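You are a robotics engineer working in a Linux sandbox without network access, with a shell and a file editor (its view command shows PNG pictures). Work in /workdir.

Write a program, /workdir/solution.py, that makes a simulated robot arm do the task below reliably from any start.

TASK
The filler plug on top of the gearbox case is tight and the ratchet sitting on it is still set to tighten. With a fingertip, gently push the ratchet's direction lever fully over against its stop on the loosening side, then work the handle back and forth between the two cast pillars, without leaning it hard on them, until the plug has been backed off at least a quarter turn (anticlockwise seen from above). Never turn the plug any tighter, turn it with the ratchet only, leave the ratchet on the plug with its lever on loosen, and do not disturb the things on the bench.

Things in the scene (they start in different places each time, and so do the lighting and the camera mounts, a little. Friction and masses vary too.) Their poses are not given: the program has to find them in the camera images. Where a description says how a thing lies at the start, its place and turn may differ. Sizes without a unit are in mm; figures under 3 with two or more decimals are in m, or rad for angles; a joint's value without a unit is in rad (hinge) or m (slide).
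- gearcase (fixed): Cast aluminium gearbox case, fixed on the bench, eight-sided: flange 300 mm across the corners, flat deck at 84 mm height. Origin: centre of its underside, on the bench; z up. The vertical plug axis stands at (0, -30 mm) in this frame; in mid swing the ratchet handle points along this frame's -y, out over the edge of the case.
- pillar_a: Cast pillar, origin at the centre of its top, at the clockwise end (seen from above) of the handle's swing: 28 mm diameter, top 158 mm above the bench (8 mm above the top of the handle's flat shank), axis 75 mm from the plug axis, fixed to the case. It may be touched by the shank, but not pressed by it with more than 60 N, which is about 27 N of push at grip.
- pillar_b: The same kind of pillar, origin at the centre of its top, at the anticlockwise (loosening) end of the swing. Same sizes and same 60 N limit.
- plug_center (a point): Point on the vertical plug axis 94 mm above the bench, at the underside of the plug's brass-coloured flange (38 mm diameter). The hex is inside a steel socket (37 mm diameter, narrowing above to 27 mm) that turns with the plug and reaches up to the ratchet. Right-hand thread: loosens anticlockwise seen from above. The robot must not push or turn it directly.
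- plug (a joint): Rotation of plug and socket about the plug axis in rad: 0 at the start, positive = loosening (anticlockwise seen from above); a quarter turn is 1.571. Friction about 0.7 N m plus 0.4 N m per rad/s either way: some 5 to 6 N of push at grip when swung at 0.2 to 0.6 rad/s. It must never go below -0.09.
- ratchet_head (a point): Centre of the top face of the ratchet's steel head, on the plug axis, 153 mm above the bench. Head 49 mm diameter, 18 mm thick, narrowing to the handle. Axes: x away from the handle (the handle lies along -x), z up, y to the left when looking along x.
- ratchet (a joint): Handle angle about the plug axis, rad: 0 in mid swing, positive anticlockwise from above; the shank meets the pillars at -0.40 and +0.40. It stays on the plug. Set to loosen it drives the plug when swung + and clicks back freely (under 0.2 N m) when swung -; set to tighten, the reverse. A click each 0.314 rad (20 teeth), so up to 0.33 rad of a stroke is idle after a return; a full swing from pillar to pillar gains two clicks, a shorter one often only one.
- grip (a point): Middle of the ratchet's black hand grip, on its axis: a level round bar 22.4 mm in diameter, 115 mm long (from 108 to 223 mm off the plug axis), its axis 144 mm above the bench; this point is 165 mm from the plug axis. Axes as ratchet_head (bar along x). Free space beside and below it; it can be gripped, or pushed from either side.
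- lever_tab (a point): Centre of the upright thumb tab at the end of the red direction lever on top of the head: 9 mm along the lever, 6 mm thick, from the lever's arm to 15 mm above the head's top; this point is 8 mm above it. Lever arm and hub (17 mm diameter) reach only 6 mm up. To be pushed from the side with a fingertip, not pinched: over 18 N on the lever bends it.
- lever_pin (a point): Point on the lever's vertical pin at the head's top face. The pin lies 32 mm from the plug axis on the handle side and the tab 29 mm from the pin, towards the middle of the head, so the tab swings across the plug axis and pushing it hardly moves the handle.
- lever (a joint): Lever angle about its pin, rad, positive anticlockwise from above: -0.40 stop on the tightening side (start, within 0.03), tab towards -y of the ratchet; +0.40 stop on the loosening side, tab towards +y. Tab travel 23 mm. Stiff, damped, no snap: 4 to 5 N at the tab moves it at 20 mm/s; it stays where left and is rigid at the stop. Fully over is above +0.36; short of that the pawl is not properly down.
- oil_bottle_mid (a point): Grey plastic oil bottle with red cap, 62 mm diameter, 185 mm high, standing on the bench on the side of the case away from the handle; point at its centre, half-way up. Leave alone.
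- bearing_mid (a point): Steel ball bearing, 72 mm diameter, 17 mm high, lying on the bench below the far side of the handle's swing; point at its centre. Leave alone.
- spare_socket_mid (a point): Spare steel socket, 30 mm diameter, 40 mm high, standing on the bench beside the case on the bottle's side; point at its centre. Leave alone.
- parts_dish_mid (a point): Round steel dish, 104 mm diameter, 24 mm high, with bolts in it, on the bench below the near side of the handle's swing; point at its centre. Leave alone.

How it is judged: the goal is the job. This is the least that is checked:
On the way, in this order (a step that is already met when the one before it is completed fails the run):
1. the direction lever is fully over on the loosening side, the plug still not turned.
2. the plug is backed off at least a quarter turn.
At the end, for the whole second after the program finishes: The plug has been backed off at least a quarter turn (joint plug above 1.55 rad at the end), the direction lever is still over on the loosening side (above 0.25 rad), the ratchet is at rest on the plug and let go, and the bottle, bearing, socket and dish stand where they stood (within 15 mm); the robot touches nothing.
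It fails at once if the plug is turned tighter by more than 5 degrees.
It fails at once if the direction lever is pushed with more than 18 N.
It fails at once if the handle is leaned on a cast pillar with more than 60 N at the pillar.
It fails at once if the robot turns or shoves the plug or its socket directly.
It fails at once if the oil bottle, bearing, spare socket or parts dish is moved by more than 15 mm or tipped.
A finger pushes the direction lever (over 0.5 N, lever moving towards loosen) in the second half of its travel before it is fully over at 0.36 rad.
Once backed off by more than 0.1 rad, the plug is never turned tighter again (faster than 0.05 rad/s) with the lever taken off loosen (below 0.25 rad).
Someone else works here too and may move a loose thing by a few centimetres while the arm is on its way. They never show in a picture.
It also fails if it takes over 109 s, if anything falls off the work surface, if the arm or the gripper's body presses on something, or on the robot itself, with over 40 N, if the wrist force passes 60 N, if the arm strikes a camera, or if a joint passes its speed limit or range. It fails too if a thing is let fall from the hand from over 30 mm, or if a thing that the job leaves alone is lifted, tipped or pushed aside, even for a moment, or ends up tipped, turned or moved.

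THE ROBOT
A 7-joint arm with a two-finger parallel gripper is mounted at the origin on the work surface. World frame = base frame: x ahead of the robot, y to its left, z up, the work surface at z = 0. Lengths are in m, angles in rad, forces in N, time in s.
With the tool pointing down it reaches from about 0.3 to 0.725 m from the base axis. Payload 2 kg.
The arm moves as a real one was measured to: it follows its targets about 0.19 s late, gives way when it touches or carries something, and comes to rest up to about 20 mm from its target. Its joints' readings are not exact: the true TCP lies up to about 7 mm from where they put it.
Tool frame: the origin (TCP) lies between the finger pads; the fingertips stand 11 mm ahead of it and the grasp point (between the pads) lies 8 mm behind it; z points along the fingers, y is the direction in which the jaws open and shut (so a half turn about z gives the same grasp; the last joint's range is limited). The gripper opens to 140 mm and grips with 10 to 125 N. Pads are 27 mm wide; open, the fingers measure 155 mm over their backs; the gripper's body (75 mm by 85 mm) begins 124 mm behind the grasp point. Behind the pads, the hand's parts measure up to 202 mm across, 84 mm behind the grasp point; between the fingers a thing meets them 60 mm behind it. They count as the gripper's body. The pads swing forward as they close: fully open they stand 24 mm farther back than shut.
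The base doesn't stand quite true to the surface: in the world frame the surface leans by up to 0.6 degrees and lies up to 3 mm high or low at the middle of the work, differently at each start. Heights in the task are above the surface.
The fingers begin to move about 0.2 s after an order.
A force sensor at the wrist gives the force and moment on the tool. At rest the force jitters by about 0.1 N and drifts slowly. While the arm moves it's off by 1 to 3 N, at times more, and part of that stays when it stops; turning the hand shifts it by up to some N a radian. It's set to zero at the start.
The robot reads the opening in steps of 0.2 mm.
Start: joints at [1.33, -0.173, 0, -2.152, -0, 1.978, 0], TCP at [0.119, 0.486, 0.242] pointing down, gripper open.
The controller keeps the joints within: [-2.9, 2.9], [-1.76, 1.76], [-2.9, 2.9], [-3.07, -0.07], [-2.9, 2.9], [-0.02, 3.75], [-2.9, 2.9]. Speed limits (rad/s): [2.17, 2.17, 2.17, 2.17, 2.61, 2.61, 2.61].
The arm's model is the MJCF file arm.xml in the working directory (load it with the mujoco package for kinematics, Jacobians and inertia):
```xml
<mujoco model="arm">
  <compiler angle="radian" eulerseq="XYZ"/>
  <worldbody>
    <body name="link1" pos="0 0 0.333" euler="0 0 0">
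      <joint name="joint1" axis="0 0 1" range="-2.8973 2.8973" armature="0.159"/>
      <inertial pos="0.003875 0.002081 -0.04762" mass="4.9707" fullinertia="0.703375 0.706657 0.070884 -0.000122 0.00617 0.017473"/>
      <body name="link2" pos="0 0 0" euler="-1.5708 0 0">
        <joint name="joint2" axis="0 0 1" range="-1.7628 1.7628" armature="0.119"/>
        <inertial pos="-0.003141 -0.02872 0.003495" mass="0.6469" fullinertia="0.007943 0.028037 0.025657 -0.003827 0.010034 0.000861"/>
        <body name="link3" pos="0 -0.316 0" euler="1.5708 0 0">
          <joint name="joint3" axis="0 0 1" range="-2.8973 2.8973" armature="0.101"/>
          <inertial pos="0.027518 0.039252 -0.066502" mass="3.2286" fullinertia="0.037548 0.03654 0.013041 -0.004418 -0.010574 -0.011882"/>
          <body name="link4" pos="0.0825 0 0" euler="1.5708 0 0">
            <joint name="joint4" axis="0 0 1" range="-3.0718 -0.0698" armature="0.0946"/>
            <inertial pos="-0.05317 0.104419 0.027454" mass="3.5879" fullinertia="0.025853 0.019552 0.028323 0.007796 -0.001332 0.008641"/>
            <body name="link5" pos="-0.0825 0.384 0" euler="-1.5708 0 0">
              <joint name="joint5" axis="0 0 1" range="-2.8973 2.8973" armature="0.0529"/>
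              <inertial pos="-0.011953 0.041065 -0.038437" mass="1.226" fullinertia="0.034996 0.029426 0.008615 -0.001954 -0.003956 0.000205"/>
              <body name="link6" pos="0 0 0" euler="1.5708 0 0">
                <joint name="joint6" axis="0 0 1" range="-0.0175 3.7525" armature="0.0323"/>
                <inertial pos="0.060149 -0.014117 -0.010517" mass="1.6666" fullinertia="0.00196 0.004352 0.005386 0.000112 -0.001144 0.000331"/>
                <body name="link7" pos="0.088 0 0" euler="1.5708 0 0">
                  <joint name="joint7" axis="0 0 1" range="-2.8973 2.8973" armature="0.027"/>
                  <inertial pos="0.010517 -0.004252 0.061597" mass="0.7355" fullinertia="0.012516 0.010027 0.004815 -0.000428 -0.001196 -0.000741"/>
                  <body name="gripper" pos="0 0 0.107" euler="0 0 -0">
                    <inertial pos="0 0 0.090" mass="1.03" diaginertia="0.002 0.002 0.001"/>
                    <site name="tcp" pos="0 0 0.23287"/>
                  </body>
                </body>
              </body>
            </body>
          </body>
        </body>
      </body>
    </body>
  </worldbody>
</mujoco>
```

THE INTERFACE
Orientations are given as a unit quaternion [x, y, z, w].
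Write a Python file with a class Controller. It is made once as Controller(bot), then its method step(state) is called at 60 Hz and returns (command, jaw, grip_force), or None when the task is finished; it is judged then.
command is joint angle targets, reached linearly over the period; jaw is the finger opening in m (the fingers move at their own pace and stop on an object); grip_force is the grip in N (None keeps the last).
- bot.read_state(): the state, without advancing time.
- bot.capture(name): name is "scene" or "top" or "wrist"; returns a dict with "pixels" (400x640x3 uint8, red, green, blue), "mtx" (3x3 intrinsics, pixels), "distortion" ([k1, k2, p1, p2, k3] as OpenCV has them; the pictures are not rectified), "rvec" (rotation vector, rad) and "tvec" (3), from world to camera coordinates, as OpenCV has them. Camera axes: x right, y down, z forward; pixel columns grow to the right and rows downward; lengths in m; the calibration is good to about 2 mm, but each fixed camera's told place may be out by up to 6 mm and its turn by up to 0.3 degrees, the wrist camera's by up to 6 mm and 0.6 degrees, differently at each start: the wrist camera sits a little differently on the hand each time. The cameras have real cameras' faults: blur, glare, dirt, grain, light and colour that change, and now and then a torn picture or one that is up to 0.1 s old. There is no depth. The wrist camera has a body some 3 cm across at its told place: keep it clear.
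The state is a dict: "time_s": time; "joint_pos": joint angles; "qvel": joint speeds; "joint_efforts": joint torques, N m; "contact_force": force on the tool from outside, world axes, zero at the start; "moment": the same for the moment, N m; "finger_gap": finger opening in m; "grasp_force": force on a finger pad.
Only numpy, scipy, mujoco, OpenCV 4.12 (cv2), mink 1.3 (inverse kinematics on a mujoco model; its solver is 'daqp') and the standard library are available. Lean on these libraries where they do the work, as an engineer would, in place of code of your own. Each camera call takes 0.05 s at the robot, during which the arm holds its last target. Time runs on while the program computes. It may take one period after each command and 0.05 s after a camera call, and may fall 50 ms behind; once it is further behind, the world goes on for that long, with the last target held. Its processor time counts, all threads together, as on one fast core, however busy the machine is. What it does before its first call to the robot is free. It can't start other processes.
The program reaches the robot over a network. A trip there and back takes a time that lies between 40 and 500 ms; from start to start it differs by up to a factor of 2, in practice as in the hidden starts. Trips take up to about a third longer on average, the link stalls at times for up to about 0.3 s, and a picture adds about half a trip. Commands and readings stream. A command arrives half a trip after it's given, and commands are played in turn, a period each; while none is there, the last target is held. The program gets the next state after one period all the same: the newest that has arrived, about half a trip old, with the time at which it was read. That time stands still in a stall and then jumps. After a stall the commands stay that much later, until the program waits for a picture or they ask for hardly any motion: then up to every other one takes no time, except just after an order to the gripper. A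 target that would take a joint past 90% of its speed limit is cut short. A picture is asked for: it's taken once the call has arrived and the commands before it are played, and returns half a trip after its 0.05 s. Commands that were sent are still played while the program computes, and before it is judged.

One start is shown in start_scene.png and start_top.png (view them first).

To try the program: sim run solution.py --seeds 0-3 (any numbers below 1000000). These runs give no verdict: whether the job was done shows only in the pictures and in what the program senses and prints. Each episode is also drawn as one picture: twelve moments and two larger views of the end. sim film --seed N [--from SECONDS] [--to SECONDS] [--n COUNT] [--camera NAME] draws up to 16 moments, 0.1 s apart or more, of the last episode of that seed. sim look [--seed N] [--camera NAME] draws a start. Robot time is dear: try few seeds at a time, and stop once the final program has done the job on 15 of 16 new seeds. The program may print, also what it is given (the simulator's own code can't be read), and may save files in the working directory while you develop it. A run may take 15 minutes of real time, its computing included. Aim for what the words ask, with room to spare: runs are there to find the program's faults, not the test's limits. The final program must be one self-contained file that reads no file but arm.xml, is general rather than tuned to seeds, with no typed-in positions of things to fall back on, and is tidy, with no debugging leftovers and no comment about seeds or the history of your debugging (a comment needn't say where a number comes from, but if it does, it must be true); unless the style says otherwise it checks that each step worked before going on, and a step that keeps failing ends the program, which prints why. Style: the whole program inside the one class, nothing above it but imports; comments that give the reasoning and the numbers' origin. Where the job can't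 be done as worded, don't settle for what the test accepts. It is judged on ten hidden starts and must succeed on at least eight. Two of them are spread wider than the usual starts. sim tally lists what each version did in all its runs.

```bash
cd /workdir; ls -la; sim --help; nproc
```

View /workdir/start_scene.png

View /workdir/start_top.png

```text
total 888
drwxr-xr-x  3 agent agent   4096 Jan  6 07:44 .
drwxr-xr-x 23 root  root    4096 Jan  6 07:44 ..
-rw-r--r--  1 agent agent   2535 Jan  1  1970 arm.xml
drwxr-xr-x  2 agent agent   4096 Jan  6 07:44 pics
-rw-r--r--  1 agent agent 314714 Jan  1  1970 start_scene.png
-rw-r--r--  1 agent agent 576595 Jan  1  1970 start_top.png
usage: sim [-h] {run,look,film,tally} ...

positional arguments:
  {run,look,film,tally}

options:
  -h, --help            show this help message and exit
4
```

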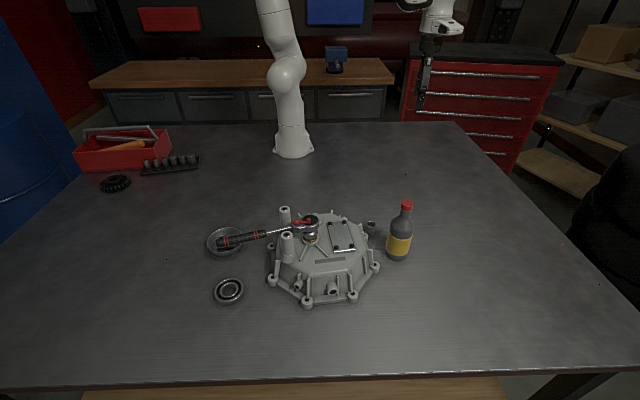

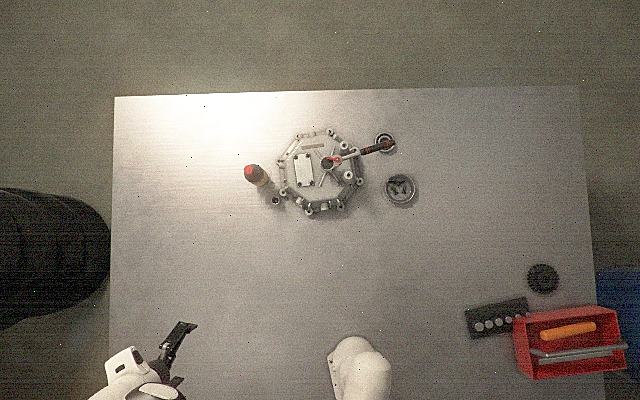

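```bash
cd /workdir; for c in run look film tally; do sim $c --help; done; ls pics; sim look --seed 1 --camera wrist; sim look --seed 1; ls pics; python -c "import matplotlib; print(1)"; python --version
```

```text
usage: sim run [-h] [--seeds SEEDS] [--film] program

positional arguments:
  program

options:
  -h, --help     show this help message and exit
  --seeds SEEDS
  --film
usage: sim look [-h] [--seed SEED] [--camera CAMERA]

options:
  -h, --help       show this help message and exit
  --seed SEED
  --camera CAMERA
usage: sim film [-h] [--seed SEED] [--from START] [--to STOP] [--n N]
                [--camera CAMERA]

options:
  -h, --help       show this help message and exit
  --seed SEED
  --from START
  --to STOP
  --n N
  --camera CAMERA
usage: sim tally [-h] [program]

positional arguments:
  program

options:
  -h, --help  show this help message and exit
picture: /workdir/pics/look_1.png
picture: /workdir/pics/look_2.png
look_1.png
look_2.png
Python 3.13.15
Traceback (most recent call last):
  File "<string>", line 1, in <module>
    import matplotlib; print(1)
    ^^^^^^^^^^^^^^^^^
ModuleNotFoundError: No module named 'matplotlib'
```

View /workdir/pics/look_1.png

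View /workdir/pics/look_2.png

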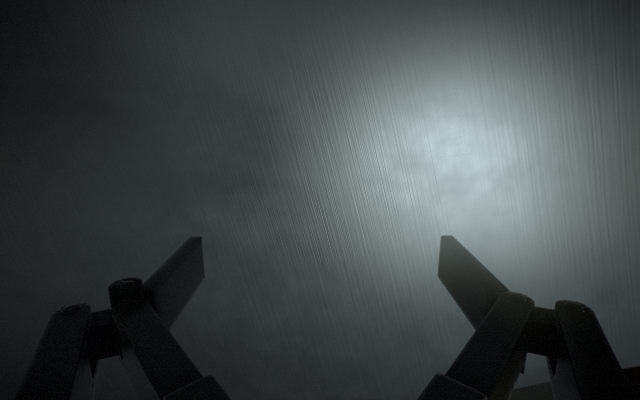

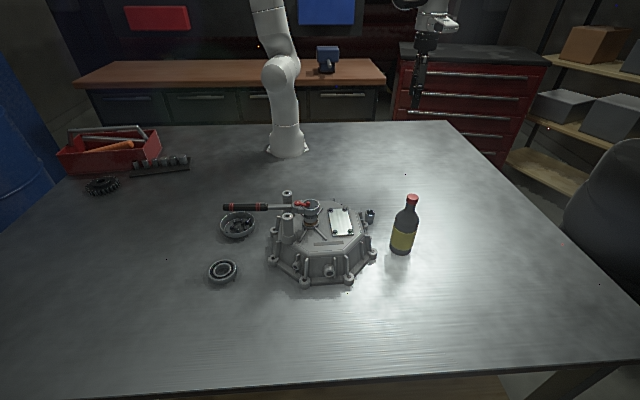

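```bash
cd /workdir; mkdir -p data; cat > grab.py <<'E'
import numpy as np, pickle, time, os
class Controller:
    def __init__(s, bot):
        d={}
        d['state']=bot.read_state()
        for n in ('scene','top','wrist'):
            d[n]=[bot.capture(n) for _ in range(2)]
            print(n, bot.read_state()['time_s'])
        k=len(os.listdir('/workdir/data'))
        pickle.dump(d,open('/workdir/data/g%d_%d.pkl'%(k,os.getpid()),'wb'))
        print(k, d['state'])
        for n in ('scene','top','wrist'):
            print(n,{k:np.round(v,4).tolist() for k,v in d[n][0].items() if k!='pixels'})
    def step(s, st): return None
E
sim run grab.py --seeds 0-7; ls data pics
```

```text
seed 0: ran (3.52 s)
  peaks (forces smoothed over 0.04 s; joint_speed as a share of its limit): {'wrist_N': 0.04, 'joint_speed': 0.0}
  printed:
    scene 0.6333
    top 1.3833
    wrist 2.0833
    3 {'time_s': 0.0, 'joint_pos': array([ 1.32997056e+00, -1.70298036e-01,  5.64836478e-05, -2.15656534e+00,
           -4.26813130e-07,  1.97790538e+00,  5.53543554e-05]), 'qvel': array([-0.00379151, -0.00156489, -0.00304171, -0.00056338,  0.0018335 ,
            0.00596442,  0.00055655]), 'joint_efforts': array([ -0.06862666, -26.5844636 ,  -0.22118474,  24.81763867,
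             0.63563445,   2.80862609,   0.02924219]), 'contact_force': array([0., 0., 0.]), 'moment': array([-0.00182892, -0.00118301, -0.00275098]), 'grasp_force': 0.0, 'finger_gap': 0.13995}
    scene {'mtx': [[291.3, 0.0, 319.6556], [0.0, 291.3, 205.4889], [0.0, 0.0, 1.0]], 'distortion': [0.0, 0.0, 0.0, 0.0, 0.0], 'rvec': [1.7119, 1.6885, -0.7694], 'tvec': [-0.1089, -0.2624, 1.3096]}
    top {'mtx': [[359.5, 0.0, 327.5389], [0.0, 359.1111, 200.0], [0.0, 0.0, 1.0]], 'distortion': [-0.0546, 0.0642, 0.0003, -0.0, -0.0207], 'rvec': [2.1626, -2.1789, 0.1008], 'tvec': [0.0872, 0.5597, 1.2062]}
    wrist {'mtx': [[360.1444, 0.0, 319.5], [0.0, 361.9222, 199.5], [0.0, 0.0, 1.0]], 'distortion': [-0.048, 0.06, 0.0, 0.0, 0.0], 'rvec': [-0.3733, -3.0673, -0.3714], 'tvec': [0.006, -0.5118, 0.3401]}
seed 1: ran (2.67 s)
  peaks (forces smoothed over 0.04 s; joint_speed as a share of its limit): {'wrist_N': 0.06, 'joint_speed': 0.0}
  printed:
    scene 0.4
    top 0.8417
    wrist 1.3
    0 {'time_s': 0.0, 'joint_pos': array([ 1.33000624e+00, -1.70235689e-01,  6.75298989e-06, -2.15658197e+00,
            9.77853950e-06,  1.97800431e+00, -1.48881336e-05]), 'qvel': array([-3.27033385e-03,  2.44125509e-05,  4.35811155e-03,  3.26619816e-03,
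            2.44269106e-03,  2.32946580e-03,  1.62113306e-03]), 'joint_efforts': array([ -0.23833902, -26.32598198,  -0.40647052,  24.90050822,
             0.66104344,   2.84049579,   0.02942956]), 'contact_force': array([0., 0., 0.]), 'moment': array([ 0.00271469, -0.00621109,  0.00183762]), 'grasp_force': 0.0, 'finger_gap': 0.13995}
    scene {'mtx': [[291.3, 0.0, 319.6556], [0.0, 291.3, 205.4889], [0.0, 0.0, 1.0]], 'distortion': [0.0, 0.0, 0.0, 0.0, 0.0], 'rvec': [1.72, 1.6147, -0.7807], 'tvec': [-0.1438, -0.2464, 1.2931]}
    top {'mtx': [[359.5, 0.0, 327.5389], [0.0, 359.1111, 200.0], [0.0, 0.0, 1.0]], 'distortion': [-0.0546, 0.0642, 0.0003, -0.0, -0.0207], 'rvec': [2.1489, -2.1928, 0.1045], 'tvec': [0.1093, 0.5548, 1.2255]}
    wrist {'mtx': [[360.1444, 0.0, 319.5], [0.0, 361.9222, 199.5], [0.0, 0.0, 1.0]], 'distortion': [-0.048, 0.06, 0.0, 0.0, 0.0], 'rvec': [-0.3733, -3.0673, -0.3714], 'tvec': [0.006, -0.5118, 0.3401]}
seed 2: ran (2.72 s)
  peaks (forces smoothed over 0.04 s; joint_speed as a share of its limit): {'wrist_N': 0.06, 'joint_speed': 0.0}
  printed:
    scene 0.4667
    top 0.9083
    wrist 1.3667
    2 {'time_s': 0.0, 'joint_pos': array([ 1.33005412e+00, -1.70271126e-01,  2.95866582e-05, -2.15657293e+00,
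           -2.90633634e-05,  1.97802623e+00,  8.95359135e-06]), 'qvel': array([ 0.00246187,  0.00173715,  0.00244681, -0.0026623 ,  0.00170462,
            0.00098867,  0.00063262]), 'joint_efforts': array([-2.71456292e-02, -2.66326590e+01, -2.06615765e-01,  2.48071937e+01,
            6.45974993e-01,  2.80659474e+00, -7.33751723e-03]), 'contact_force': array([0., 0., 0.]), 'moment': array([ 0.00068369,  0.00356684, -0.00194263]), 'grasp_force': 0.0, 'finger_gap': 0.13995}
    scene {'mtx': [[291.3, 0.0, 319.6556], [0.0, 291.3, 205.4889], [0.0, 0.0, 1.0]], 'distortion': [0.0, 0.0, 0.0, 0.0, 0.0], 'rvec': [1.7114, 1.6916, -0.8035], 'tvec': [-0.0857, -0.2733, 1.3177]}
    top {'mtx': [[359.5, 0.0, 327.5389], [0.0, 359.1111, 200.0], [0.0, 0.0, 1.0]], 'distortion': [-0.0546, 0.0642, 0.0003, -0.0, -0.0207], 'rvec': [2.1942, -2.1604, 0.1322], 'tvec': [0.0742, 0.5639, 1.228]}
    wrist {'mtx': [[360.1444, 0.0, 319.5], [0.0, 361.9222, 199.5], [0.0, 0.0, 1.0]], 'distortion': [-0.048, 0.06, 0.0, 0.0, 0.0], 'rvec': [-0.3733, -3.0673, -0.3714], 'tvec': [0.006, -0.5118, 0.3401]}
seed 3: ran (2.88 s)
  peaks (forces smoothed over 0.04 s; joint_speed as a share of its limit): {'wrist_N': 0.04, 'joint_speed': 0.0}
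  printed:
    scene 0.4333
    top 0.9833
    wrist 1.5
    1 {'time_s': 0.0, 'joint_pos': array([ 1.33001966e+00, -1.70268422e-01, -2.73875963e-05, -2.15657125e+00,
            5.79042524e-05,  1.97798109e+00,  2.00203613e-05]), 'qvel': array([ 4.30590738e-04,  2.18079497e-03, -3.87148923e-04, -1.89805693e-03,
           -5.83662826e-05, -2.65907457e-03,  1.29352230e-04]), 'joint_efforts': array([  0.2356486 , -26.56103569,   0.08048752,  24.78710923,
             0.65513217,   2.83067734,   0.03462698]), 'contact_force': array([0., 0., 0.]), 'moment': array([-0.00180675, -0.0025117 , -0.00384083]), 'grasp_force': 0.0, 'finger_gap': 0.13995}
    scene {'mtx': [[291.3, 0.0, 319.6556], [0.0, 291.3, 205.4889], [0.0, 0.0, 1.0]], 'distortion': [0.0, 0.0, 0.0, 0.0, 0.0], 'rvec': [1.7265, 1.6822, -0.7806], 'tvec': [-0.0983, -0.2794, 1.3117]}
    top {'mtx': [[359.5, 0.0, 327.5389], [0.0, 359.1111, 200.0], [0.0, 0.0, 1.0]], 'distortion': [-0.0546, 0.0642, 0.0003, -0.0, -0.0207], 'rvec': [2.1993, -2.1492, 0.0748], 'tvec': [0.0975, 0.54, 1.2352]}
    wrist {'mtx': [[360.1444, 0.0, 319.5], [0.0, 361.9222, 199.5], [0.0, 0.0, 1.0]], 'distortion': [-0.048, 0.06, 0.0, 0.0, 0.0], 'rvec': [-0.3733, -3.0673, -0.3714], 'tvec': [0.006, -0.5118, 0.3401]}
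seed 4: ran (2.9 s)
  peaks (forces smoothed over 0.04 s; joint_speed as a share of its limit): {'wrist_N': 0.03, 'joint_speed': 0.0}
  printed:
    scene 0.475
    top 0.9583
    wrist 1.525
    5 {'time_s': 0.0, 'joint_pos': array([ 1.33001475e+00, -1.70231814e-01,  1.95126735e-05, -2.15652341e+00,
            1.72195290e-05,  1.97798310e+00, -5.73847607e-05]), 'qvel': array([-1.12252622e-03, -1.37690119e-03, -1.63784133e-03,  4.66656713e-04,
            1.33317103e-03, -6.29254601e-04,  3.61532339e-05]), 'joint_efforts': array([-1.64532794e-01, -2.63673868e+01, -3.72908473e-01,  2.48701092e+01,
            6.27054265e-01,  2.87564147e+00, -1.47675510e-02]), 'contact_force': array([0., 0., 0.]), 'moment': array([ 0.00713403, -0.00512396,  0.00766113]), 'grasp_force': 0.0, 'finger_gap': 0.13995}
    scene {'mtx': [[291.3, 0.0, 319.6556], [0.0, 291.3, 205.4889], [0.0, 0.0, 1.0]], 'distortion': [0.0, 0.0, 0.0, 0.0, 0.0], 'rvec': [1.7023, 1.6446, -0.8177], 'tvec': [-0.1287, -0.2242, 1.3258]}
    top {'mtx': [[359.5, 0.0, 327.5389], [0.0, 359.1111, 200.0], [0.0, 0.0, 1.0]], 'distortion': [-0.0546, 0.0642, 0.0003, -0.0, -0.0207], 'rvec': [2.1743, -2.1499, 0.0967], 'tvec': [0.0977, 0.5633, 1.2275]}
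    wrist {'mtx': [[360.1444, 0.0, 319.5], [0.0, 361.9222, 199.5], [0.0, 0.0, 1.0]], 'distortion': [-0.048, 0.06, 0.0, 0.0, 0.0], 'rvec': [-0.3733, -3.0673, -0.3714], 'tvec': [0.006, -0.5118, 0.3401]}
seed 5: ran (3.25 s)
  peaks (forces smoothed over 0.04 s; joint_speed as a share of its limit): {'wrist_N': 0.05, 'joint_speed': 0.0}
  printed:
    scene 0.7083
    top 1.2833
    wrist 1.8667
    4 {'time_s': 0.0, 'joint_pos': array([ 1.33002229e+00, -1.70313305e-01,  1.03186667e-05, -2.15663443e+00,
            2.37108195e-05,  1.97793023e+00, -6.79490045e-05]), 'qvel': array([-0.00181053, -0.00270397,  0.00136924,  0.00034667,  0.00178289,
           -0.00465919, -0.00222408]), 'joint_efforts': array([ -0.05837092, -26.70025864,  -0.23808864,  24.75426193,
             0.6209892 ,   2.79548946,   0.04294041]), 'contact_force': array([0., 0., 0.]), 'moment': array([-0.00060291,  0.00161379,  0.00258693]), 'grasp_force': 0.0, 'finger_gap': 0.13995}
    scene {'mtx': [[291.3, 0.0, 319.6556], [0.0, 291.3, 205.4889], [0.0, 0.0, 1.0]], 'distortion': [0.0, 0.0, 0.0, 0.0, 0.0], 'rvec': [1.6939, 1.6811, -0.7664], 'tvec': [-0.1032, -0.2632, 1.3061]}
    top {'mtx': [[359.5, 0.0, 327.5389], [0.0, 359.1111, 200.0], [0.0, 0.0, 1.0]], 'distortion': [-0.0546, 0.0642, 0.0003, -0.0, -0.0207], 'rvec': [2.162, -2.1964, 0.1097], 'tvec': [0.0941, 0.5464, 1.2194]}
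    wrist {'mtx': [[360.1444, 0.0, 319.5], [0.0, 361.9222, 199.5], [0.0, 0.0, 1.0]], 'distortion': [-0.048, 0.06, 0.0, 0.0, 0.0], 'rvec': [-0.3733, -3.0673, -0.3714], 'tvec': [0.006, -0.5118, 0.3401]}
seed 6: ran (3.2 s)
  peaks (forces smoothed over 0.04 s; joint_speed as a share of its limit): {'wrist_N': 0.04, 'joint_speed': 0.0}
  printed:
    scene 0.5167
    top 1.25
    wrist 1.825
    7 {'time_s': 0.0, 'joint_pos': array([ 1.32996742e+00, -1.70287402e-01,  8.91206030e-06, -2.15657540e+00,
           -4.09023632e-05,  1.97802601e+00, -6.42969220e-06]), 'qvel': array([ 0.0002947 , -0.00157023, -0.00103172,  0.00129859,  0.00085103,
           -0.00095453,  0.00043737]), 'joint_efforts': array([-1.84818283e-01, -2.63991689e+01, -4.00951441e-01,  2.48529681e+01,
            6.03079874e-01,  2.84111866e+00,  5.81784085e-03]), 'contact_force': array([0., 0., 0.]), 'moment': array([0.00313857, 0.00114216, 0.00145569]), 'grasp_force': 0.0, 'finger_gap': 0.13995}
    scene {'mtx': [[291.3, 0.0, 319.6556], [0.0, 291.3, 205.4889], [0.0, 0.0, 1.0]], 'distortion': [0.0, 0.0, 0.0, 0.0, 0.0], 'rvec': [1.7262, 1.6506, -0.7755], 'tvec': [-0.1325, -0.2531, 1.3086]}
    top {'mtx': [[359.5, 0.0, 327.5389], [0.0, 359.1111, 200.0], [0.0, 0.0, 1.0]], 'distortion': [-0.0546, 0.0642, 0.0003, -0.0, -0.0207], 'rvec': [2.1985, -2.1706, 0.0799], 'tvec': [0.0737, 0.5627, 1.2318]}
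    wrist {'mtx': [[360.1444, 0.0, 319.5], [0.0, 361.9222, 199.5], [0.0, 0.0, 1.0]], 'distortion': [-0.048, 0.06, 0.0, 0.0, 0.0], 'rvec': [-0.3733, -3.0673, -0.3714], 'tvec': [0.006, -0.5118, 0.3401]}
seed 7: ran (3.19 s)
  peaks (forces smoothed over 0.04 s; joint_speed as a share of its limit): {'wrist_N': 0.06, 'joint_speed': 0.0}
  printed:
    scene 0.55
    top 1.1583
    wrist 1.8167
    6 {'time_s': 0.0, 'joint_pos': array([ 1.32998041e+00, -1.70276408e-01,  1.14633392e-07, -2.15664898e+00,
            1.74898391e-05,  1.97794086e+00, -8.40385833e-06]), 'qvel': array([ 0.0002627 ,  0.00017557,  0.00336993, -0.00248138,  0.00140335,
            0.00141482, -0.00146734]), 'joint_efforts': array([  0.11043595, -26.70790232,  -0.14798261,  24.83418824,
             0.62949066,   2.76366176,   0.03126959]), 'contact_force': array([0., 0., 0.]), 'moment': array([-0.00383117,  0.00256568,  0.00695058]), 'grasp_force': 0.0, 'finger_gap': 0.13995}
    scene {'mtx': [[291.3, 0.0, 319.6556], [0.0, 291.3, 205.4889], [0.0, 0.0, 1.0]], 'distortion': [0.0, 0.0, 0.0, 0.0, 0.0], 'rvec': [1.7347, 1.6445, -0.7939], 'tvec': [-0.1077, -0.257, 1.2837]}
    top {'mtx': [[359.5, 0.0, 327.5389], [0.0, 359.1111, 200.0], [0.0, 0.0, 1.0]], 'distortion': [-0.0546, 0.0642, 0.0003, -0.0, -0.0207], 'rvec': [2.1826, -2.1209, 0.0973], 'tvec': [0.0921, 0.5576, 1.2004]}
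    wrist {'mtx': [[360.1444, 0.0, 319.5], [0.0, 361.9222, 199.5], [0.0, 0.0, 1.0]], 'distortion': [-0.048, 0.06, 0.0, 0.0, 0.0], 'rvec': [-0.3733, -3.0673, -0.3714], 'tvec': [0.006, -0.5118, 0.3401]}
8 run
data:
g0_1017.pkl
g1_1018.pkl
g2_1020.pkl
g3_1016.pkl
g4_2211.pkl
g5_2181.pkl
g6_2217.pkl
g7_2214.pkl

pics:
look_1.png
look_2.png
```

```bash
cd /workdir; cat > v1.py <<'E'
import pickle,glob,cv2,numpy as np,mujoco
fs=sorted(glob.glob('data/g*.pkl'))
T=[];S=[]
for f in fs:
    d=pickle.load(open(f,'rb'))
    T.append(cv2.resize(d['top'][0]['pixels'][90:250,220:460,::-1],None,fx=2,fy=2,interpolation=cv2.INTER_CUBIC))
    S.append(cv2.resize(d['scene'][0]['pixels'][170:330,190:430,::-1],None,fx=2,fy=2,interpolation=cv2.INTER_CUBIC))
g=lambda L:np.vstack([np.hstack(L[i:i+4]) for i in (0,4)])
cv2.imwrite('pics/a.png',np.vstack([g(T),g(S)]))
m=mujoco.MjModel.from_xml_path('arm.xml');D=mujoco.MjData(m);D.qpos[:]=d['state']['joint_pos'];mujoco.mj_kinematics(m,D)
Rt=D.site_xmat[0].reshape(3,3);p=D.site_xpos[0]
print(Rt,p)
for n in('scene','top','wrist'):
    c=d[n][0];R=cv2.Rodrigues(np.array(c['rvec']))[0];C=-R.T@c['tvec'];print(n,C)
print(Rt.T@(C-p),Rt.T@R.T)
E
python v1.py
```

View /workdir/pics/a.png

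```text
[[ 2.38467821e-01  9.71148463e-01 -1.93953608e-03]
 [ 9.71115255e-01 -2.38475706e-01 -8.03107319e-03]
 [-8.26189662e-03  3.16394463e-05 -9.99965869e-01]] [0.1186776  0.48321313 0.23830792]
scene [1.17612871 0.07552583 0.63642784]
top [0.47069222 0.08078267 1.2693865 ]
wrist [0.10535764 0.40228422 0.45240846]
[-0.08353655  0.0063707  -0.21341745] [[ 1.44403594e-03  9.69085124e-01  2.46722390e-01]
 [-9.99998891e-01  1.30935319e-03  7.09946267e-04]
 [ 3.64951616e-04 -2.46723142e-01  9.69085940e-01]]
```

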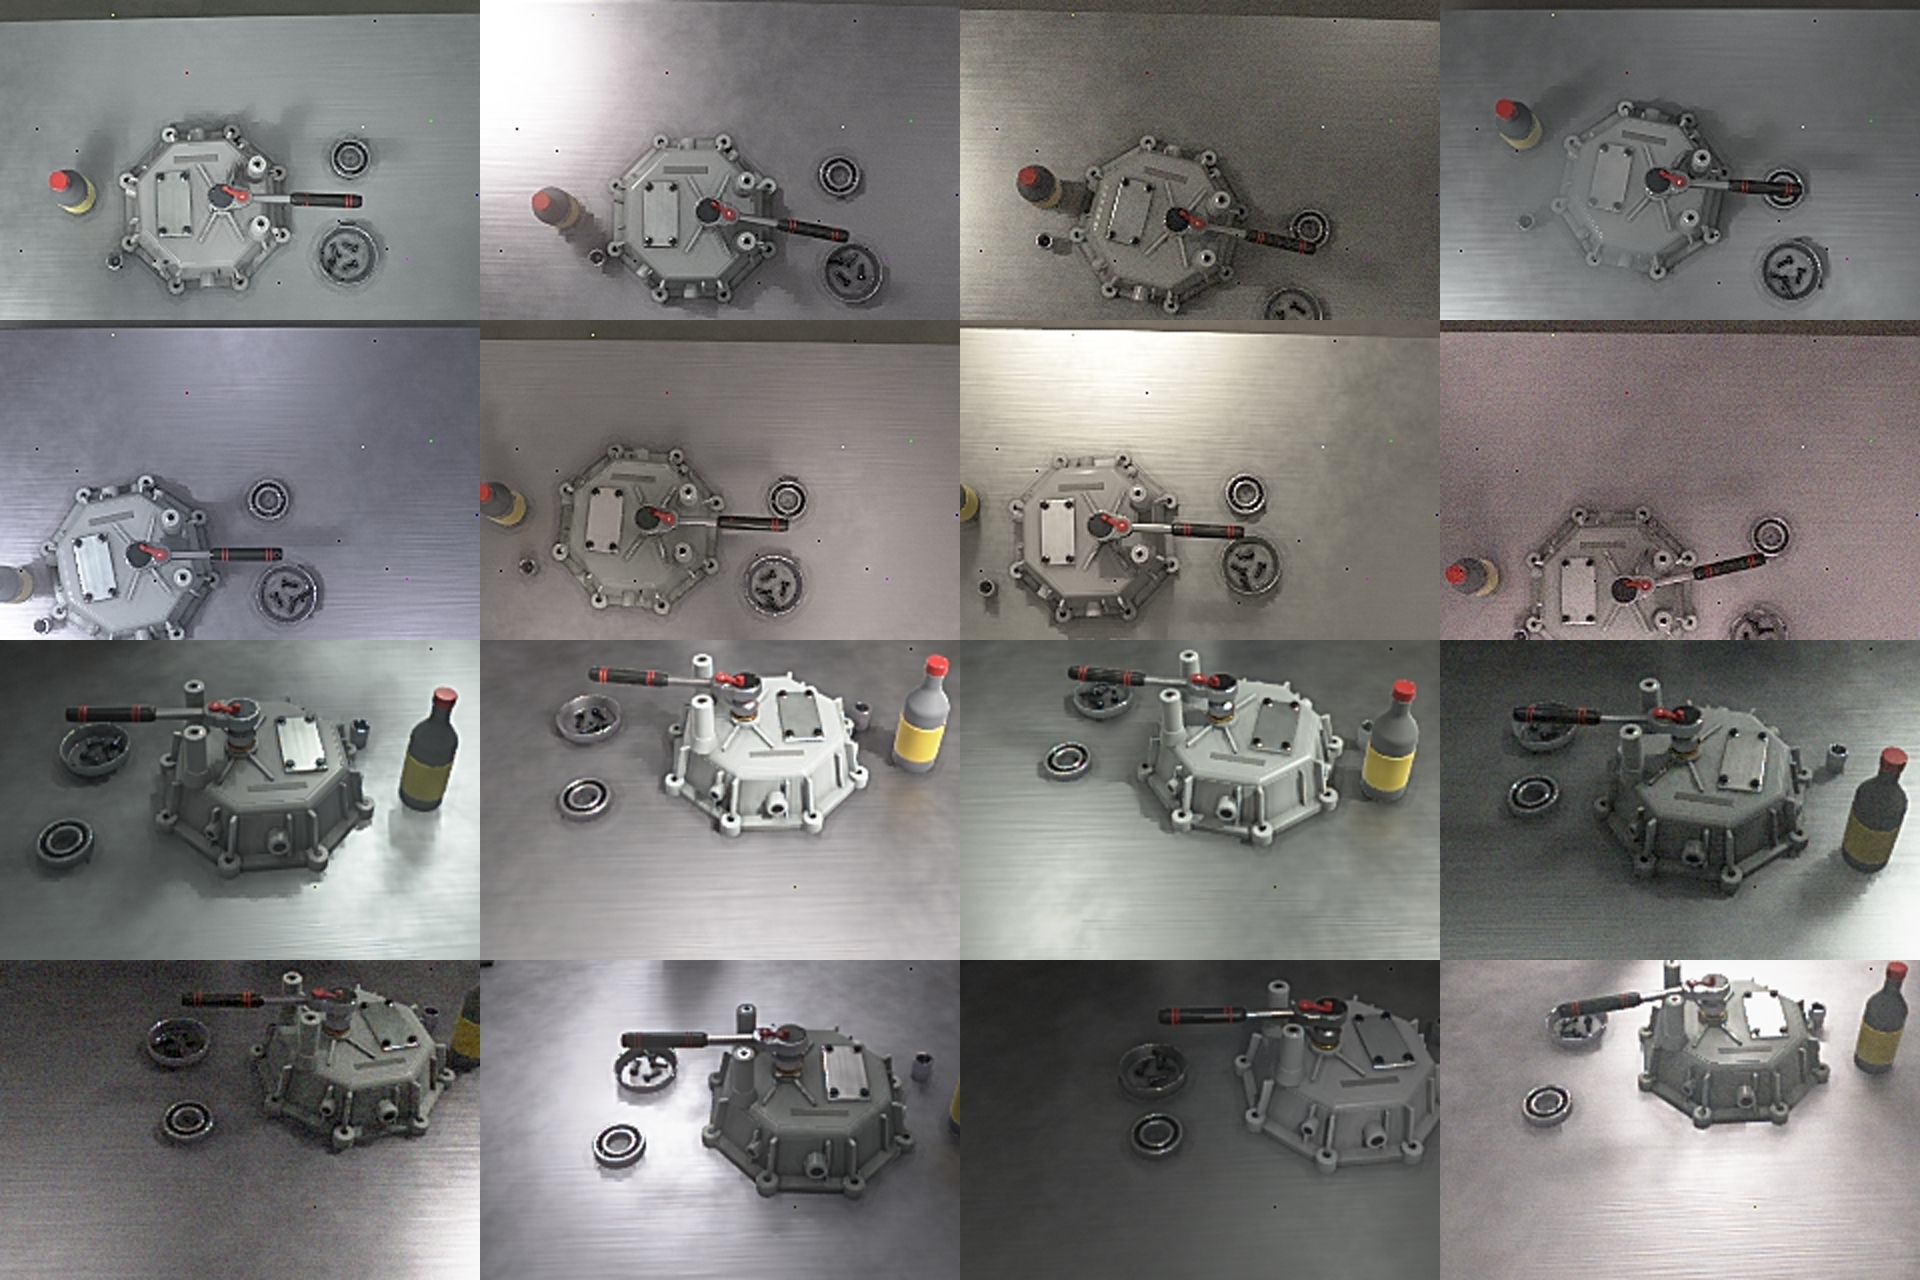

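```bash
cd /workdir; cat > coarse.py <<'E'
import numpy as np, cv2
from scipy import ndimage
def plan_view(pic, origin, n, step, z):
    gx,gy=np.meshgrid(origin[0]+step*np.arange(n[0]),origin[1]+step*np.arange(n[1]),indexing='ij')
    P=np.stack([gx,gy,np.full_like(gx,z)],-1)
    R=cv2.Rodrigues(np.array(pic['rvec'],float))[0]
    c=P@R.T+pic['tvec']; x=c[...,0]/c[...,2];y=c[...,1]/c[...,2]
    k1,k2,p1,p2,k3=pic['distortion'];r=x*x+y*y;f=1+r*(k1+r*(k2+r*k3));K=np.array(pic['mtx'])
    u=K[0,0]*(x*f+2*p1*x*y+p2*(r+2*x*x))+K[0,2];v=K[1,1]*(y*f+p1*(r+2*y*y)+2*p2*x*y)+K[1,2]
    return cv2.remap(pic['pixels'].astype(np.float32),u.astype(np.float32),v.astype(np.float32),cv2.INTER_LINEAR,borderMode=cv2.BORDER_REPLICATE)
def coarse(pic,dbg=False):
    o=np.array([0.2,-0.5]);st=0.002
    im=plan_view(pic,o,(330,500),st,0.155)
    im=im/np.median(im.reshape(-1,3),0)
    im=cv2.GaussianBlur(im,(0,0),1.2)
    g=im.mean(2)
    red=(im[...,0]-im[...,1:].max(2))/(im[...,0]+0.15)
    red=np.clip(red,0,1)
    lum=np.log(im[...,1]+0.1)
    rs=cv2.GaussianBlur(red,(0,0),2.5)
    pk=np.argwhere((rs==ndimage.maximum_filter(rs,9))&(rs>0.08))
    ang=np.arange(0,2*np.pi,0.02);ex=np.stack([np.cos(ang),np.sin(ang)],1);ey=ex[:,::-1]*[-1,1]
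    res=[]
    for p in pk:
        def S(img,xs,y=0):
            q=p+((np.array(xs)[None,:,None]+.02)*ex[:,None]+(y+.004)*ey[:,None])/st
            return ndimage.map_coordinates(img,[q[...,0],q[...,1]],order=1,mode='nearest')
        xs=np.linspace(-.215,-.115,21)
        dark=np.minimum(np.median(S(lum,xs,.02),1),np.median(S(lum,xs,-.02),1))-np.median(S(lum,xs),1)
        ring=np.minimum(S(red,np.linspace(-.145,-.12,6)).max(1),S(red,np.linspace(-.212,-.187,6)).max(1))-S(red,np.linspace(-.175,-.155,4)).mean(1)
        sc=np.cbrt(np.clip(dark,0,None)*np.clip(ring,0,None)*rs[tuple(p)])
        i=sc.argmax()
        res.append((sc[i],*(o+p*st+.02*ex[i]+.004*ey[i]),ang[i]))
    res.sort(reverse=True)
    return res
if __name__=='__main__':
    import pickle,glob,time
    for f in sorted(glob.glob('data/g*.pkl')):
        d=pickle.load(open(f,'rb'))
        for n in('top','scene'):
            t=time.time();r=coarse(d[n][0]);print(n,np.round(r[:2],3).tolist(),len(r),round(time.time()-t,2))
E
python coarse.py
```

```text
top [[0.35, 0.582, 0.08, 1.48], [0.071, 0.572, -0.064, 4.62]] 4 0.04
scene [[0.489, 0.593, 0.086, 1.64], [0.449, 0.588, 0.069, 1.68]] 14 0.06
top [[0.438, 0.54, 0.08, 1.38], [0.071, 0.544, 0.373, 1.78]] 5 0.04
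scene [[0.389, 0.547, 0.102, 1.54], [0.174, 0.422, -0.431, 1.76]] 14 0.05
top [[0.404, 0.548, 0.074, 1.36], [0.104, 0.626, 0.339, 0.98]] 4 0.04
scene [[0.464, 0.547, 0.092, 1.52], [0.135, 0.284, -0.495, 3.64]] 15 0.06
top [[0.447, 0.61, 0.072, 1.46], [0.095, 0.6, -0.074, 4.62]] 4 0.04
scene [[0.448, 0.591, 0.084, 1.62], [0.435, 0.589, 0.066, 1.62]] 36 0.09
top [[0.333, 0.513, 0.196, 1.6], [0.026, 0.497, 0.086, 2.32]] 4 0.03
scene [[0.537, 0.509, 0.191, 1.74], [0.426, 0.377, -0.483, 0.78]] 55 0.12
top [[0.354, 0.582, 0.17, 1.58], [0.056, 0.588, 0.026, 4.72]] 5 0.04
scene [[0.29, 0.574, 0.19, 1.66], [0.226, 0.572, 0.17, 1.66]] 13 0.05
top [[0.484, 0.559, 0.212, 1.54], [0.111, 0.56, 0.068, 4.72]] 4 0.03
scene [[0.271, 0.549, 0.217, 1.7], [0.238, 0.553, 0.237, 1.72]] 11 0.04
top [[0.485, 0.475, 0.12, 1.84], [0.078, 0.532, -0.087, 4.94]] 4 0.03
scene [[0.191, 0.47, 0.142, 1.9], [0.108, 0.246, -0.493, 3.62]] 13 0.05
```

```bash
cd /workdir; cat > ex1.py <<'E'
import numpy as np, cv2, mujoco, pickle, os
from scipy.spatial.transform import Rotation as Rot
exec(open('/workdir/coarse.py').read().split("if __name__")[0])
class Controller:
    def __init__(s, bot):
        s.bot=bot;s.m=mujoco.MjModel.from_xml_path('arm.xml');s.d=mujoco.MjData(s.m)
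        s.st=bot.read_state();s.q=np.array(s.st['joint_pos']);s.jaw=.14;s.log=[];s.pics=[];s.g=s.run()
    def fk(s,q):
        s.d.qpos[:]=q;mujoco.mj_kinematics(s.m,s.d);mujoco.mj_comPos(s.m,s.d)
        return s.d.site_xpos[0].copy(),s.d.site_xmat[0].reshape(3,3).copy()
    def ik(s,p,yaw,q):
        R=Rot.from_euler('xz',[np.pi,yaw]).as_matrix();q=q.copy();J=np.zeros((6,7))
        for i in range(30):
            p0,R0=s.fk(q);e=np.r_[p-p0,Rot.from_matrix(R@R0.T).as_rotvec()]
            if np.abs(e).max()<1e-6:break
            mujoco.mj_jacSite(s.m,s.d,J[:3],J[3:],0);J[:,2]=0
            dq=np.linalg.pinv(J)@e;q+=dq*min(1,.3/np.abs(dq).max())
        return q
    def mv(s,p,yaw,T,hold=1.):
        q1=s.ik(np.array(p),yaw,s.q);q0=s.q.copy();n=int(T*60)
        for i in range(1,n+1):
            t=i/n;s.q=q0+(q1-q0)*t*t*(3-2*t);yield
        for i in range(int(hold*60)):yield
        print(np.round(p,4),np.round((s.fk(s.st['joint_pos'])[0]-p)*1e3,1),np.round(s.st['joint_pos']-s.q,4),np.round(s.st['contact_force'],1))
    def snap(s,n=2):
        for i in range(n):
            c=s.bot.capture('wrist');c['state']=s.bot.read_state();s.pics.append(c)
    def run(s):
        top=s.bot.capture('top');_,x,y,a=coarse(top)[0]
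        s.snap()
        yield from s.mv([.15,.47,.33],1.33,.8,0)
        yield from s.mv([x,y,.30],a,2.5);s.snap()
        yield from s.mv([x,y,.21],a,1.2);s.snap()
        s.jaw=0.07
        yield from s.mv([x,y,.21],a,.1,1.2);s.snap()
        s.jaw=0.
        yield from s.mv([x,y,.21],a,.1,1.2);s.snap()
        yield from s.mv([x,y-.05,.21],a,.8);s.snap()
        yield from s.mv([x+.04,y-.05,.21],a,2);s.snap()
        yield from s.mv([x-.04,y-.05,.21],a,4);s.snap()
        yield from s.mv([x,y-.05,.21],a+.4,2);s.snap()
        pickle.dump(dict(log=s.log,pics=s.pics,top=top,c=(x,y,a)),open('/workdir/data/e_%d.pkl'%round(x*1e4),'wb'))
    def step(s, st):
        s.st=st
        try: next(s.g)
        except StopIteration: return None
        s.log.append((st,s.q.copy()))
        return s.q,s.jaw,20
E
sim run ex1.py --seeds 0-2; ls data pics
```

```text
seed 0: ran (30.32 s)
  peaks (forces smoothed over 0.04 s; joint_speed as a share of its limit): {'wrist_N': 1.22, 'joint_speed': 0.32}
  printed:
    [0.15 0.47 0.33] [-19.6  10.  -65.2] [ 0.0457  0.037  -0.0021 -0.1247 -0.      0.1482  0.0547] [-0.4  0.7 -1.3]
    [0.6102 0.0723 0.3   ] [-4.4 -1.5 -7.7] [ 0.0084 -0.0109 -0.01   -0.0333  0.      0.0183  0.0133] [-0.7  0.  -0.1]
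    [0.6102 0.0723 0.21  ] [-4.2 -1.7 -4.9] [ 0.0084  0.0132 -0.0101  0.0106  0.     -0.0208  0.0134] [-0.1  0.4  0. ]
    [0.6102 0.0723 0.21  ] [-4.1 -1.6 -4.9] [ 0.0084  0.0132 -0.0101  0.0105  0.     -0.0207  0.0133] [-0.4  0.2  0.2]
    [0.6102 0.0723 0.21  ] [-4.2 -1.7 -4.9] [ 0.0084  0.0132 -0.0101  0.0105 -0.     -0.0207  0.0133] [-0.3  0.4  0.1]
    [0.6102 0.0223 0.21  ] [-1.6 -0.8 -6.8] [ 0.009   0.0251 -0.01    0.0222 -0.     -0.0227  0.0142] [-0.7  0.1 -0.1]
    [0.6502 0.0223 0.21  ] [-4.   0.6 -7.1] [ 0.0112 -0.0108 -0.01   -0.0344 -0.      0.0252  0.0155] [-0.5  0.   0.2]
    [0.5702 0.0223 0.21  ] [-0.7 -1.4 -7.5] [ 0.0065  0.0299 -0.0088  0.0245 -0.     -0.0225  0.0107] [-0.4  0.2 -0.2]
    [0.6102 0.0223 0.21  ] [-5.1 -0.1 -7. ] [ 0.009  -0.0093 -0.0086 -0.0305  0.0001  0.0194  0.0149] [-2.4  0.1  0.1]
seed 1: ran (27.65 s)
  peaks (forces smoothed over 0.04 s; joint_speed as a share of its limit): {'wrist_N': 1.23, 'joint_speed': 0.31}
  printed:
    [0.15 0.47 0.33] [-12.    7.5 -44.1] [ 0.0306  0.0242 -0.0032 -0.0852  0.      0.1006  0.0402] [ 1.9  1.4 -0.8]
    [0.5818 0.0803 0.3   ] [-9.7 -2.2 -7. ] [ 0.0092 -0.0091 -0.0106 -0.025   0.     -0.0047  0.0138] [ 0.1  0.3 -0.3]
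    [0.5818 0.0803 0.21  ] [-4.4 -1.5 -4.8] [ 0.0092  0.0127 -0.0106  0.0094  0.     -0.0206  0.0137] [0.5 0.3 0. ]
    [0.5818 0.0803 0.21  ] [-4.4 -1.5 -4.8] [ 0.0092  0.0127 -0.0106  0.0093  0.     -0.0204  0.0138] [0.5 0.3 0. ]
    [0.5818 0.0803 0.21  ] [-4.4 -1.5 -4.8] [ 0.0092  0.0127 -0.0106  0.0093  0.     -0.0204  0.0137] [0.6 0.4 0.1]
    [0.5818 0.0303 0.21  ] [-1.3 -0.4 -7. ] [ 0.01    0.0269 -0.0105  0.0225  0.     -0.0225  0.0143] [0.2 0.3 0.1]
    [0.6218 0.0303 0.21  ] [-4.6  1.4 -7.1] [ 0.0134 -0.0097 -0.0105 -0.0319  0.      0.0224  0.0164] [0.  0.2 0.1]
    [0.5418 0.0303 0.21  ] [-1.1 -1.4 -7.3] [ 0.0062  0.0296 -0.0088  0.0229  0.     -0.0222  0.0092] [0.5 0.4 0.2]
    [0.5818 0.0303 0.21  ] [-6.6  0.5 -6.7] [ 0.01   -0.0085 -0.0085 -0.0272  0.      0.0123  0.0155] [1.1 1.3 0.2]
seed 2: ran (27.77 s)
  peaks (forces smoothed over 0.04 s; joint_speed as a share of its limit): {'wrist_N': 1.26, 'joint_speed': 0.3}
  printed:
    [0.15 0.47 0.33] [-11.8   7.4 -43.5] [ 0.0302  0.0237 -0.0033 -0.0843  0.      0.0995  0.0399] [ 1.  -0.4 -0.5]
    [0.5591 0.0904 0.3   ] [-10.   -2.2  -7. ] [ 0.0098 -0.0088 -0.0109 -0.024  -0.     -0.0061  0.0139] [0.5 0.1 0.3]
    [0.5591 0.0904 0.21  ] [-4.7 -1.5 -4.5] [ 0.0098  0.0118 -0.011   0.0083  0.     -0.0205  0.0139] [-0.2 -0.1  0.2]
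    [0.5591 0.0904 0.21  ] [-4.6 -1.5 -4.5] [ 0.0098  0.0118 -0.011   0.0083 -0.0001 -0.0203  0.0139] [-0.1 -0.4  0.2]
    [0.5591 0.0904 0.21  ] [-4.6 -1.5 -4.5] [ 0.0098  0.0118 -0.011   0.0083 -0.     -0.0204  0.0138] [ 0.1 -0.5  0.1]
    [0.5591 0.0404 0.21  ] [-1.1 -0.4 -7.4] [ 0.0105  0.0291 -0.0109  0.0233  0.     -0.0223  0.0144] [-0.  -0.2  0. ]
    [0.5991 0.0404 0.21  ] [-5.8  1.3 -6.9] [ 0.014  -0.0091 -0.0109 -0.0292  0.      0.0166  0.0165] [ 0.3 -0.2  0. ]
    [0.5191 0.0404 0.21  ] [-1.3 -1.9 -7.1] [ 0.0037  0.0295 -0.0073  0.0219  0.     -0.0219  0.0061] [ 0.3 -0.5  0.1]
    [0.5591 0.0404 0.21  ] [-7.6  0.7 -6.5] [ 0.0092 -0.0083 -0.0068 -0.0251  0.      0.0073  0.016 ] [ 0.1  0.2 -0.2]
seed 0 drawn, picture: /workdir/pics/film_11_0.png
seed 1 drawn, picture: /workdir/pics/film_11_1.png
seed 2 drawn, picture: /workdir/pics/film_11_2.png
3 run
data:
e_5591.pkl
e_5818.pkl
e_6102.pkl
g0_1017.pkl
g1_1018.pkl
g2_1020.pkl
g3_1016.pkl
g4_2211.pkl
g5_2181.pkl
g6_2217.pkl
g7_2214.pkl

pics:
a.png
film_11_0.png
film_11_1.png
film_11_2.png
look_1.png
look_2.png
```

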